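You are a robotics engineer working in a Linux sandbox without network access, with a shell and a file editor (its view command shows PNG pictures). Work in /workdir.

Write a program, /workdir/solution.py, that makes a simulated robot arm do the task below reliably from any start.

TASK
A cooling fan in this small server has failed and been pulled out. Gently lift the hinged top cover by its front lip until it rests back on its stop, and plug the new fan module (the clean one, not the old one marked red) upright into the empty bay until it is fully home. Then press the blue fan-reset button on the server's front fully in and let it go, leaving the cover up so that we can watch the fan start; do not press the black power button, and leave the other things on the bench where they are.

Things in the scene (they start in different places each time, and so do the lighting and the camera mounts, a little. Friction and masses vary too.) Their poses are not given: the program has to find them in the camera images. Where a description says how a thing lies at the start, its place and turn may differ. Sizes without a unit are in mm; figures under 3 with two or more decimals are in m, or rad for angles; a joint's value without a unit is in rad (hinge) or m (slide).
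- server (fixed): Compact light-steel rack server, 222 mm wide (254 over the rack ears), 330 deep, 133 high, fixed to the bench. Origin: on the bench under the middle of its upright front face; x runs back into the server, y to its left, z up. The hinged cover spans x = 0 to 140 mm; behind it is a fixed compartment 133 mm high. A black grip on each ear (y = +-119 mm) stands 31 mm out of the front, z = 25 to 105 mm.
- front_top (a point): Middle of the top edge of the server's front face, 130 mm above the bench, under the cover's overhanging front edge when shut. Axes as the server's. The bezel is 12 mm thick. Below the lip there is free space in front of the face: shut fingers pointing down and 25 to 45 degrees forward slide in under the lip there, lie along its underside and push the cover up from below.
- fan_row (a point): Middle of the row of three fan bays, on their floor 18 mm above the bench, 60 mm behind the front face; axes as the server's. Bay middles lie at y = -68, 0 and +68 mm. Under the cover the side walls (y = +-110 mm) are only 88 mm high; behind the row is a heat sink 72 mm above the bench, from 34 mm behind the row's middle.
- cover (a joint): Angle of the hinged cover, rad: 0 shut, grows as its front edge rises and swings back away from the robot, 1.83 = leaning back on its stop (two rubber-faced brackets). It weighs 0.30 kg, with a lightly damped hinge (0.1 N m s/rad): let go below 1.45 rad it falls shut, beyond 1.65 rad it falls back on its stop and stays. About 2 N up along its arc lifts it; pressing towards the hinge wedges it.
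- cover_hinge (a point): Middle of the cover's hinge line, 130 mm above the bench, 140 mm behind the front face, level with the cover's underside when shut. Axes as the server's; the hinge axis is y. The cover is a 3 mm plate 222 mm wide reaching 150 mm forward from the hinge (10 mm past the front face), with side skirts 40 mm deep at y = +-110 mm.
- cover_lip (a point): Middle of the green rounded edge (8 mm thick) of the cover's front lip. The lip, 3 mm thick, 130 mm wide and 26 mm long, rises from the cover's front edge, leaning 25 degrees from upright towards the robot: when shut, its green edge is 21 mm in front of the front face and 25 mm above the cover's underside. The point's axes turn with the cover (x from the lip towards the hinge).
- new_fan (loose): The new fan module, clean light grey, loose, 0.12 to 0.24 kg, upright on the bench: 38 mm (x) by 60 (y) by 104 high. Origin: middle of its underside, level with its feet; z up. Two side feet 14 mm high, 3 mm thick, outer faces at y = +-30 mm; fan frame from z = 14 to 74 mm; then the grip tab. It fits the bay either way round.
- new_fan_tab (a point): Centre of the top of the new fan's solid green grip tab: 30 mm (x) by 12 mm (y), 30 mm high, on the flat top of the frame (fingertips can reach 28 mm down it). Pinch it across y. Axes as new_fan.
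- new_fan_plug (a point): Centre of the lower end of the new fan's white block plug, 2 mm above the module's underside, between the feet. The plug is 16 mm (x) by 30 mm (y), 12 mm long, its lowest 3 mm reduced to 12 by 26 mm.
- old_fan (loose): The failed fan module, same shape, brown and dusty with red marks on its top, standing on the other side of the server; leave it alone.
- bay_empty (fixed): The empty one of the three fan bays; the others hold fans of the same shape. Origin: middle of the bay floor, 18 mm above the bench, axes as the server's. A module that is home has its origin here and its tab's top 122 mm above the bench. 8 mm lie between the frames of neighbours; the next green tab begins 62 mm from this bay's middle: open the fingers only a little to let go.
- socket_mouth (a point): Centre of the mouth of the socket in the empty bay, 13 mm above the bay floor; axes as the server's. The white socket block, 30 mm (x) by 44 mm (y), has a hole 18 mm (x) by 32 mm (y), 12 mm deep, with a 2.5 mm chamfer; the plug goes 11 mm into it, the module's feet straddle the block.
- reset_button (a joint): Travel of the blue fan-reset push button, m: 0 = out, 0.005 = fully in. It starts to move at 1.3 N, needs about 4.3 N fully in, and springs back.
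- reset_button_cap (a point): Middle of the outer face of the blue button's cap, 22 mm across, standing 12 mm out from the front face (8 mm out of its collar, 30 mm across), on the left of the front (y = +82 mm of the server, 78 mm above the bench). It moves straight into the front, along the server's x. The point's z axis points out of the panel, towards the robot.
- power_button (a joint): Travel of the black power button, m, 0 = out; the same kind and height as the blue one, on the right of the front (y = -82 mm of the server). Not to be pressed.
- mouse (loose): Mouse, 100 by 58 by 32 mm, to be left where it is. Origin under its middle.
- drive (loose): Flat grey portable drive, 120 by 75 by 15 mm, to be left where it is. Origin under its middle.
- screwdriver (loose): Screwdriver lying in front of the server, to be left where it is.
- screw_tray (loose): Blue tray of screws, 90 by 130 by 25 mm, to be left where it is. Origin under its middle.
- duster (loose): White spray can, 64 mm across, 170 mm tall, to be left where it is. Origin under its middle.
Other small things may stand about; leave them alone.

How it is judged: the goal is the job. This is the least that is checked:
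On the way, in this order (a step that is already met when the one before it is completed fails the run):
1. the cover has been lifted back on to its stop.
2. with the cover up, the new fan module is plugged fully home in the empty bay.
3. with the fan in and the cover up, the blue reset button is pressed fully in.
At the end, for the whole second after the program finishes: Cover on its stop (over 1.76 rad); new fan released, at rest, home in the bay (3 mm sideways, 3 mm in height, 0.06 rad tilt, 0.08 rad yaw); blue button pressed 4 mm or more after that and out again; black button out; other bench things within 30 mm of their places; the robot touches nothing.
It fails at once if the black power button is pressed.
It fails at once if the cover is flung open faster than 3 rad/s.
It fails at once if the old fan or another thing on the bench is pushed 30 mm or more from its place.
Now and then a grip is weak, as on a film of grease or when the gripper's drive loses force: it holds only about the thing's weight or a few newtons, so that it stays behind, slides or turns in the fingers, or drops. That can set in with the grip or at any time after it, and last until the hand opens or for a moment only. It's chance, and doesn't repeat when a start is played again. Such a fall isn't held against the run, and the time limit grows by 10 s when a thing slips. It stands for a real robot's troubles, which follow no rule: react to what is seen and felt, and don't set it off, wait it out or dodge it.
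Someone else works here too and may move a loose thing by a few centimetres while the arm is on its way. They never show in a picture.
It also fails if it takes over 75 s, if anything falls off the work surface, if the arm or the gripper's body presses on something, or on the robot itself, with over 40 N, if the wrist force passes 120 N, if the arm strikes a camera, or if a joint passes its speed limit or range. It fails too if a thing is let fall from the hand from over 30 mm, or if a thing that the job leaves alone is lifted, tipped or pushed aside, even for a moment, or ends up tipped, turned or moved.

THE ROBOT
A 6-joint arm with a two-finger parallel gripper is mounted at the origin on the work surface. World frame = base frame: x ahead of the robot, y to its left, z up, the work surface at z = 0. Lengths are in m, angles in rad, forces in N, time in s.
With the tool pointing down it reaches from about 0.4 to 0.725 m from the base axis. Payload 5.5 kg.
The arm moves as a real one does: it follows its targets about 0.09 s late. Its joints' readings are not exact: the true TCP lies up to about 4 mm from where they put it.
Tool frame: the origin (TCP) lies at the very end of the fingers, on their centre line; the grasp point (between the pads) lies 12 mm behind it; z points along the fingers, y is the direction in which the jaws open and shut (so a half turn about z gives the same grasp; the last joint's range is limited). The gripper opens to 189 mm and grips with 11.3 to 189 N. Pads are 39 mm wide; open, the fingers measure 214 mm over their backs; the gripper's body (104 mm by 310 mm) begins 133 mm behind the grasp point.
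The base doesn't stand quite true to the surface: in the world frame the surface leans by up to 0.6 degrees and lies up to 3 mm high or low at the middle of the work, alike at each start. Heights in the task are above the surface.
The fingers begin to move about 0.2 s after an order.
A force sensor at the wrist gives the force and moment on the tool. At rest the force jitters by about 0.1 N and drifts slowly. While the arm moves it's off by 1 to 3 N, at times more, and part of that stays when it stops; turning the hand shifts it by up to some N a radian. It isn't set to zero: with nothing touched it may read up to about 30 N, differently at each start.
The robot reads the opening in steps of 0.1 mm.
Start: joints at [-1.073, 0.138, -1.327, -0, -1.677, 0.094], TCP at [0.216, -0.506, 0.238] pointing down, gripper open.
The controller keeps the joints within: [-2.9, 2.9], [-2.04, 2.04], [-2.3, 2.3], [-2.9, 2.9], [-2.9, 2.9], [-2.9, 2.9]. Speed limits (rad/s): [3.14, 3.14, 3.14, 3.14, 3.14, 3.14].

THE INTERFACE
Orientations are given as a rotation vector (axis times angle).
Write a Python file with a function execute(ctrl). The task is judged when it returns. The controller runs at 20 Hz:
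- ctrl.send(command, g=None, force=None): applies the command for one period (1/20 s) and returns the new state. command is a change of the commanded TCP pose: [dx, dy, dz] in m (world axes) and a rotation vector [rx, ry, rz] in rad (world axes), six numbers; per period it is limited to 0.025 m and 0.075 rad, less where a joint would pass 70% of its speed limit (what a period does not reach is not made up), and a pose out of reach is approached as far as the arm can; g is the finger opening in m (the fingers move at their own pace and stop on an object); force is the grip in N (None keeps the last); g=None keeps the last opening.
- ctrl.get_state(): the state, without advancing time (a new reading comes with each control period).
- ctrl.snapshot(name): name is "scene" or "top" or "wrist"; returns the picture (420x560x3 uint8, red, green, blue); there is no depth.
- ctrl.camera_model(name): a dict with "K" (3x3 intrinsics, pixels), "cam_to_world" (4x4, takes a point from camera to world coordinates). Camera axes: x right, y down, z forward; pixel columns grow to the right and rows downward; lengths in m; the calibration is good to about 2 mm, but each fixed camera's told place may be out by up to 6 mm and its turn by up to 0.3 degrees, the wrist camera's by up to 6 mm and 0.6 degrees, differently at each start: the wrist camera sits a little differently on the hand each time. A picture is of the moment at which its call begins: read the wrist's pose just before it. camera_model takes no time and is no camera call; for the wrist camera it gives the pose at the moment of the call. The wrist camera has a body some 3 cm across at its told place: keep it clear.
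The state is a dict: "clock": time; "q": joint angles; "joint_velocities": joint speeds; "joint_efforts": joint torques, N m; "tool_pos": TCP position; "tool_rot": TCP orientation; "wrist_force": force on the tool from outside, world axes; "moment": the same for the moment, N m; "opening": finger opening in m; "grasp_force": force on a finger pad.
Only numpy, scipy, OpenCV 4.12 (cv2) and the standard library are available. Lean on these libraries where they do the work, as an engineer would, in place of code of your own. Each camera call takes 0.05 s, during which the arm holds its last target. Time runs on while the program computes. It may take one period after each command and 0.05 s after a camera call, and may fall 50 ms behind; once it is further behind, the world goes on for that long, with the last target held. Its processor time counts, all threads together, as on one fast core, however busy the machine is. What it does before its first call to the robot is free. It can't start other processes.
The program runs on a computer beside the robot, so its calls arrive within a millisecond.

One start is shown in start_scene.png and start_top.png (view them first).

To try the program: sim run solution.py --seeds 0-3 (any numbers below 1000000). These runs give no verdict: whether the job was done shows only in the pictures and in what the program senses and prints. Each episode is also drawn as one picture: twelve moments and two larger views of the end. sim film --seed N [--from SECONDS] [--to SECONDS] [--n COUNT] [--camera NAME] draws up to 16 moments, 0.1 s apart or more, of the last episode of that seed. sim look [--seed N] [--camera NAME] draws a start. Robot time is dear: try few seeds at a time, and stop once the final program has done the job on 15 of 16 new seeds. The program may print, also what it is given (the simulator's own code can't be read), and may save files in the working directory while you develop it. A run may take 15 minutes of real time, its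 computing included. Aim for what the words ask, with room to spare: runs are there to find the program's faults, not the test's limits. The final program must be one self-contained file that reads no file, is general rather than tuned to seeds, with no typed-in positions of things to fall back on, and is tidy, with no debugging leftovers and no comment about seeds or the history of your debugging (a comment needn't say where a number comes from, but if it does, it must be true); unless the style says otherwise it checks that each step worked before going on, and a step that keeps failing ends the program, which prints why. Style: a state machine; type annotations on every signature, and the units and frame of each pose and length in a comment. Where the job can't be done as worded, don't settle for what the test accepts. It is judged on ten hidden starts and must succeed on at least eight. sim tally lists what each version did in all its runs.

View /workdir/start_scene.png

View /workdir/start_top.png

```bash
cd /workdir; ls -la; sim --help; sim run --help; sim look --help; sim film --help; nproc; python3 -V
```

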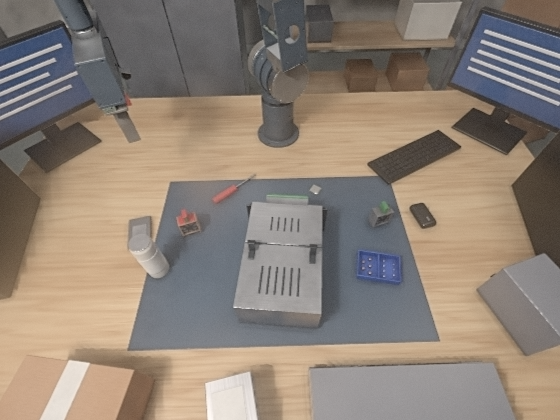

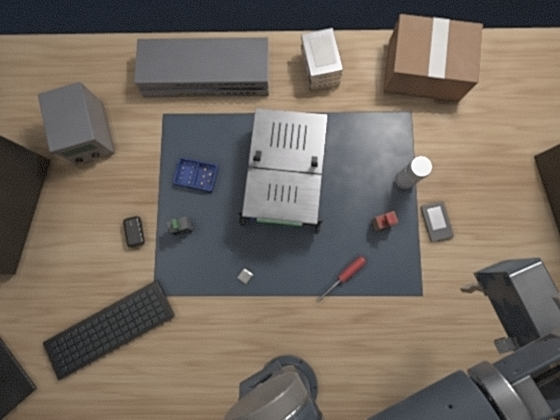

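```text
total 648
drwxr-xr-x  3 agent agent   4096 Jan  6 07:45 .
drwxr-xr-x 23 root  root    4096 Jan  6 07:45 ..
drwxr-xr-x  2 agent agent   4096 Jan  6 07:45 pics
-rw-r--r--  1 agent agent 316280 Jan  1  1970 start_scene.png
-rw-r--r--  1 agent agent 329554 Jan  1  1970 start_top.png
usage: sim [-h] {run,look,film,tally} ...

positional arguments:
  {run,look,film,tally}

options:
  -h, --help            show this help message and exit
usage: sim run [-h] [--seeds SEEDS] [--film] program

positional arguments:
  program

options:
  -h, --help     show this help message and exit
  --seeds SEEDS
  --film
usage: sim look [-h] [--seed SEED] [--camera CAMERA]

options:
  -h, --help       show this help message and exit
  --seed SEED
  --camera CAMERA
usage: sim film [-h] [--seed SEED] [--from START] [--to STOP] [--n N]
                [--camera CAMERA]

options:
  -h, --help       show this help message and exit
  --seed SEED
  --from START
  --to STOP
  --n N
  --camera CAMERA
4
Python 3.13.15
```

```bash
cd /workdir; for s in 1 2 3 4 5 6; do sim look --seed $s --camera top; done; sim look --seed 1 --camera wrist; sim look --seed 1; ls pics; sim tally; python3 -c "import cv2,scipy,numpy;print(cv2.__version__,scipy.__version__,numpy.__version__)"; pip list 2>/dev/null
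```

```text
picture: /workdir/pics/look_1.png
picture: /workdir/pics/look_2.png
picture: /workdir/pics/look_3.png
picture: /workdir/pics/look_4.png
picture: /workdir/pics/look_5.png
picture: /workdir/pics/look_6.png
picture: /workdir/pics/look_7.png
picture: /workdir/pics/look_8.png
look_1.png
look_2.png
look_3.png
look_4.png
look_5.png
look_6.png
look_7.png
look_8.png
no runs yet
4.12.0 1.16.1 2.3.5
```

```bash
cd /workdir; python3 -c "
import cv2,numpy as np
I=[cv2.imread(f'pics/look_{i}.png') for i in range(1,9)]
print([i.shape for i in I])
cv2.imwrite('m.png',np.vstack([np.hstack(I[0:3]),np.hstack(I[3:6]),np.hstack([I[6],I[7],I[7]*0])]))"
```

View /workdir/m.png

```text
[(420, 560, 3), (420, 560, 3), (420, 560, 3), (420, 560, 3), (420, 560, 3), (420, 560, 3), (420, 560, 3), (420, 560, 3)]
```

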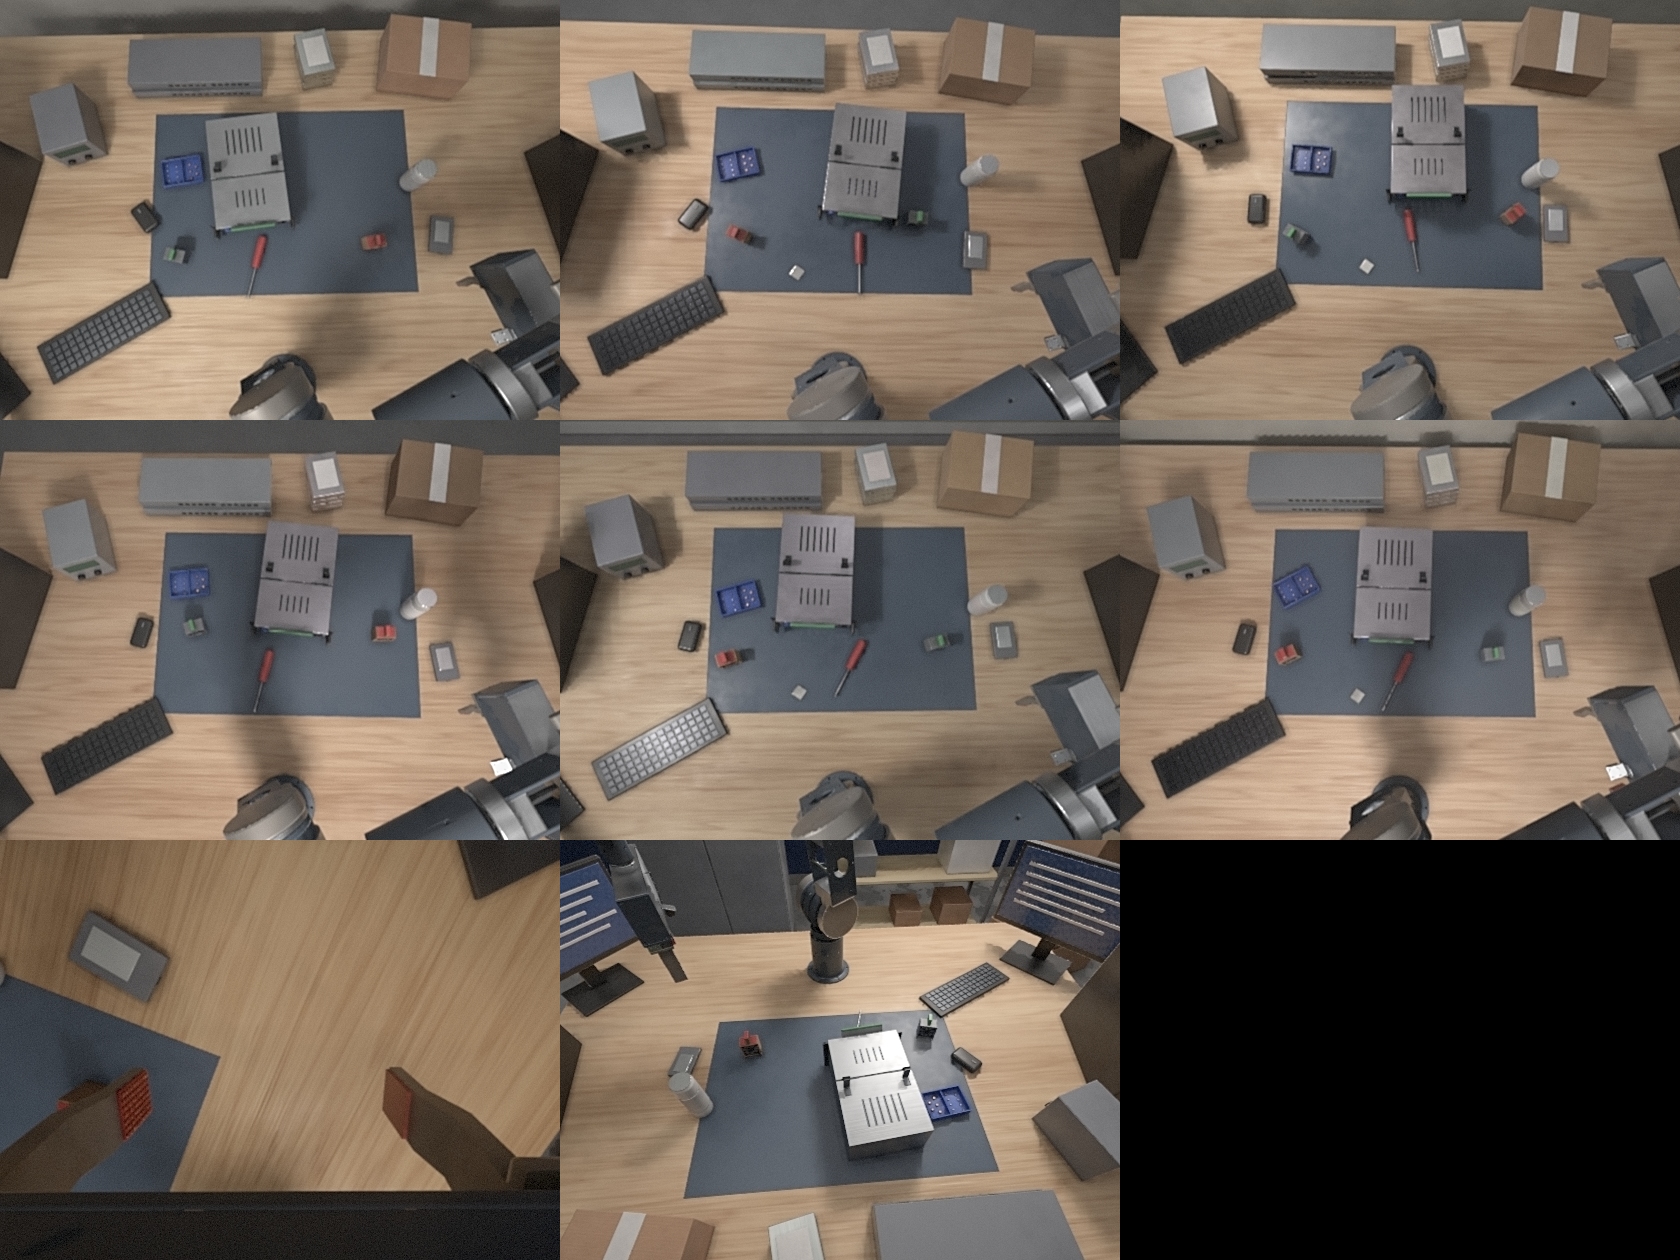

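```bash
cd /workdir; mkdir -p d; cat > p0.py <<'E'
import numpy as np, cv2, pickle
from scipy.spatial.transform import Rotation as R
np.set_printoptions(precision=4,suppress=True)
def execute(ctrl):
    s=ctrl.get_state(); print(s)
    T=np.eye(4);T[:3,:3]=R.from_rotvec(s['tool_rot']).as_matrix();T[:3,3]=s['tool_pos']
    print(T)
    D={}
    for n in('top','scene','wrist'):
        m=ctrl.camera_model(n);print(n,m)
        D[n]=(ctrl.snapshot(n),m)
    print(np.linalg.inv(T)@np.array(m['cam_to_world']))
    pickle.dump(D,open('d/p0.pkl','wb'))
    for i in range(40):
        s=ctrl.send([0,0,0,0,0,0],g=0.0)
        print(round(s['clock'],2),s['opening'],s['grasp_force'],np.array(s['wrist_force']))
    cv2.imwrite('d/closed.png',ctrl.snapshot('wrist')[...,::-1])
E
sim run p0.py --seeds 1
```

```text
seed 1: ran (3.5 s)
  peaks (forces smoothed over 0.04 s; joint_speed as a share of its limit): {'wrist_N': 0.16, 'joint_speed': 0.0}
  printed:
    {'clock': 0.0, 'q': array([-1.0734,  0.138 , -1.3278,  0.0001, -1.6767,  0.0936]), 'joint_velocities': array([-0.    ,  0.0004, -0.0025, -0.0001,  0.0025,  0.0015]), 'joint_efforts': array([  0.0446, -53.5617,  44.2002,  -2.6286,  -0.0354,   0.0054]), 'tool_pos': array([ 0.2161, -0.5056,  0.238 ]), 'tool_rot': array([-2.6214,  1.7306,  0.0012]), 'wrist_force': array([ 1.0933, -6.8519, -3.1233]), 'moment': array([0.0218, 0.0035, 0.0087]), 'grasp_force': 0.0, 'opening': 0.1885}
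    [[ 0.3929 -0.9196 -0.0003  0.2161]
     [-0.9196 -0.3929  0.0008 -0.5056]
     [-0.0009 -0.     -1.      0.238 ]
     [ 0.      0.      0.      1.    ]]
    top {'K': array([[386.669 ,   0.    , 280.3088],
           [  0.    , 386.669 , 205.9611],
           [  0.    ,   0.    ,   1.    ]]), 'cam_to_world': array([[-0.0199, -0.9845,  0.1742,  0.3292],
           [-0.9998,  0.0209,  0.0039,  0.0089],
           [-0.0075, -0.1741, -0.9847,  1.2603],
           [ 0.    ,  0.    ,  0.    ,  1.    ]])}
    scene {'K': array([[307.7827,   0.    , 282.8303],
           [  0.    , 307.7827, 211.312 ],
           [  0.    ,   0.    ,   1.    ]]), 'cam_to_world': array([[ 0.0816,  0.8088, -0.5824,  1.0852],
           [ 0.9966, -0.0605,  0.0556, -0.0299],
           [ 0.0097, -0.5849, -0.811 ,  0.8827],
           [ 0.    ,  0.    ,  0.    ,  1.    ]])}
    wrist {'K': array([[323.1227,   0.    , 280.7509],
           [  0.    , 323.1227, 209.3345],
           [  0.    ,   0.    ,   1.    ]]), 'cam_to_world': array([[-0.9201, -0.3769, -0.1063,  0.2482],
           [-0.3916,  0.8856,  0.2498, -0.5997],
           [ 0.    ,  0.2715, -0.9625,  0.4835],
           [ 0.    ,  0.    ,  0.    ,  1.    ]])}
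    [[-0.0015 -0.9627 -0.2706  0.099 ]
     [ 1.     -0.0014 -0.0003  0.0074]
     [-0.0001 -0.2706  0.9627 -0.2456]
     [ 0.      0.      0.      1.    ]]
    0.2 0.1885 0.0 [ 1.0651 -6.8728 -3.1102]
    0.25 0.1885 0.0 [ 1.0742 -6.8345 -3.2105]
    0.3 0.1885 0.0 [ 1.0422 -6.8886 -3.1485]
    0.35 0.1885 0.0 [ 1.0524 -6.787  -3.0199]
    0.4 0.18212 0.0 [ 1.2405 -6.7893 -3.1122]
    0.45 0.17008500000000001 0.0 [ 1.1681 -6.7909 -2.9596]
    0.5 0.15602 0.0 [ 1.2403 -6.8077 -3.0032]
    0.55 0.141375 0.0 [ 1.1714 -6.7852 -2.975 ]
    0.6 0.126585 0.0 [ 1.1807 -6.8307 -3.1316]
    0.65 0.11165 0.0 [ 1.1999 -6.757  -3.1484]
    0.7 0.09657 0.0 [ 1.2035 -6.6689 -3.1521]
    0.75 0.081635 0.0 [ 1.2056 -6.6551 -3.2138]
    0.8 0.066555 0.0 [ 1.2415 -6.7517 -3.1232]
    0.85 0.05162 0.0 [ 1.1762 -6.7578 -3.1709]
    0.9 0.03654 0.0 [ 1.2109 -6.7954 -3.2103]
    0.95 0.021605 0.0 [ 1.2478 -6.8148 -3.1769]
    1.0 0.008265 0.0 [ 1.076  -6.8591 -2.9821]
    1.05 0.0029 0.0 [ 1.1243 -6.8861 -3.146 ]
    1.1 0.001015 0.0 [ 1.0547 -6.8596 -3.0791]
    1.15 0.000435 0.0 [ 1.1504 -6.7865 -3.1015]
    1.2 0.000435 0.0 [ 1.0545 -6.7984 -3.1457]
    1.25 0.000435 0.0 [ 1.11   -6.9193 -3.054 ]
    1.3 0.000435 0.0 [ 1.0579 -6.9133 -3.1108]
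    1.35 0.000435 0.0 [ 1.0932 -6.9056 -3.1221]
    1.4 0.000435 0.0 [ 1.0663 -6.866  -3.037 ]
    1.45 0.000435 0.0 [ 1.1176 -6.7965 -3.1289]
    1.5 0.000435 0.0 [ 1.0924 -6.9262 -3.1569]
    1.55 0.000435 0.0 [ 1.1797 -6.875  -2.9898]
    1.6 0.000435 0.0 [ 1.036  -6.8678 -3.138 ]
    1.65 0.000435 0.0 [ 1.1044 -6.7802 -3.0639]
    1.7 0.000435 0.0 [ 1.0884 -6.8146 -3.0798]
    1.75 0.000435 0.0 [ 1.0816 -6.8463 -3.0485]
    1.8 0.000435 0.0 [ 1.0842 -6.8968 -3.0216]
    1.85 0.000435 0.0 [ 1.1198 -6.7979 -3.0444]
    1.9 0.000435 0.0 [ 1.1954 -6.8538 -3.1397]
    1.95 0.000435 0.0 [ 1.1128 -6.821  -3.1293]
    2.0 0.000435 0.0 [ 1.1044 -6.8737 -3.0801]
    2.05 0.000435 0.0 [ 1.1241 -6.7461 -3.0169]
    2.1 0.000435 0.0 [ 1.1352 -6.8121 -2.8963]
    2.15 0.000435 0.0 [ 1.0389 -6.8344 -3.1285]
seed 1 drawn, picture: /workdir/pics/film_1_1.png
1 run
```

View /workdir/pics/film_1_1.png

View /workdir/d/closed.png

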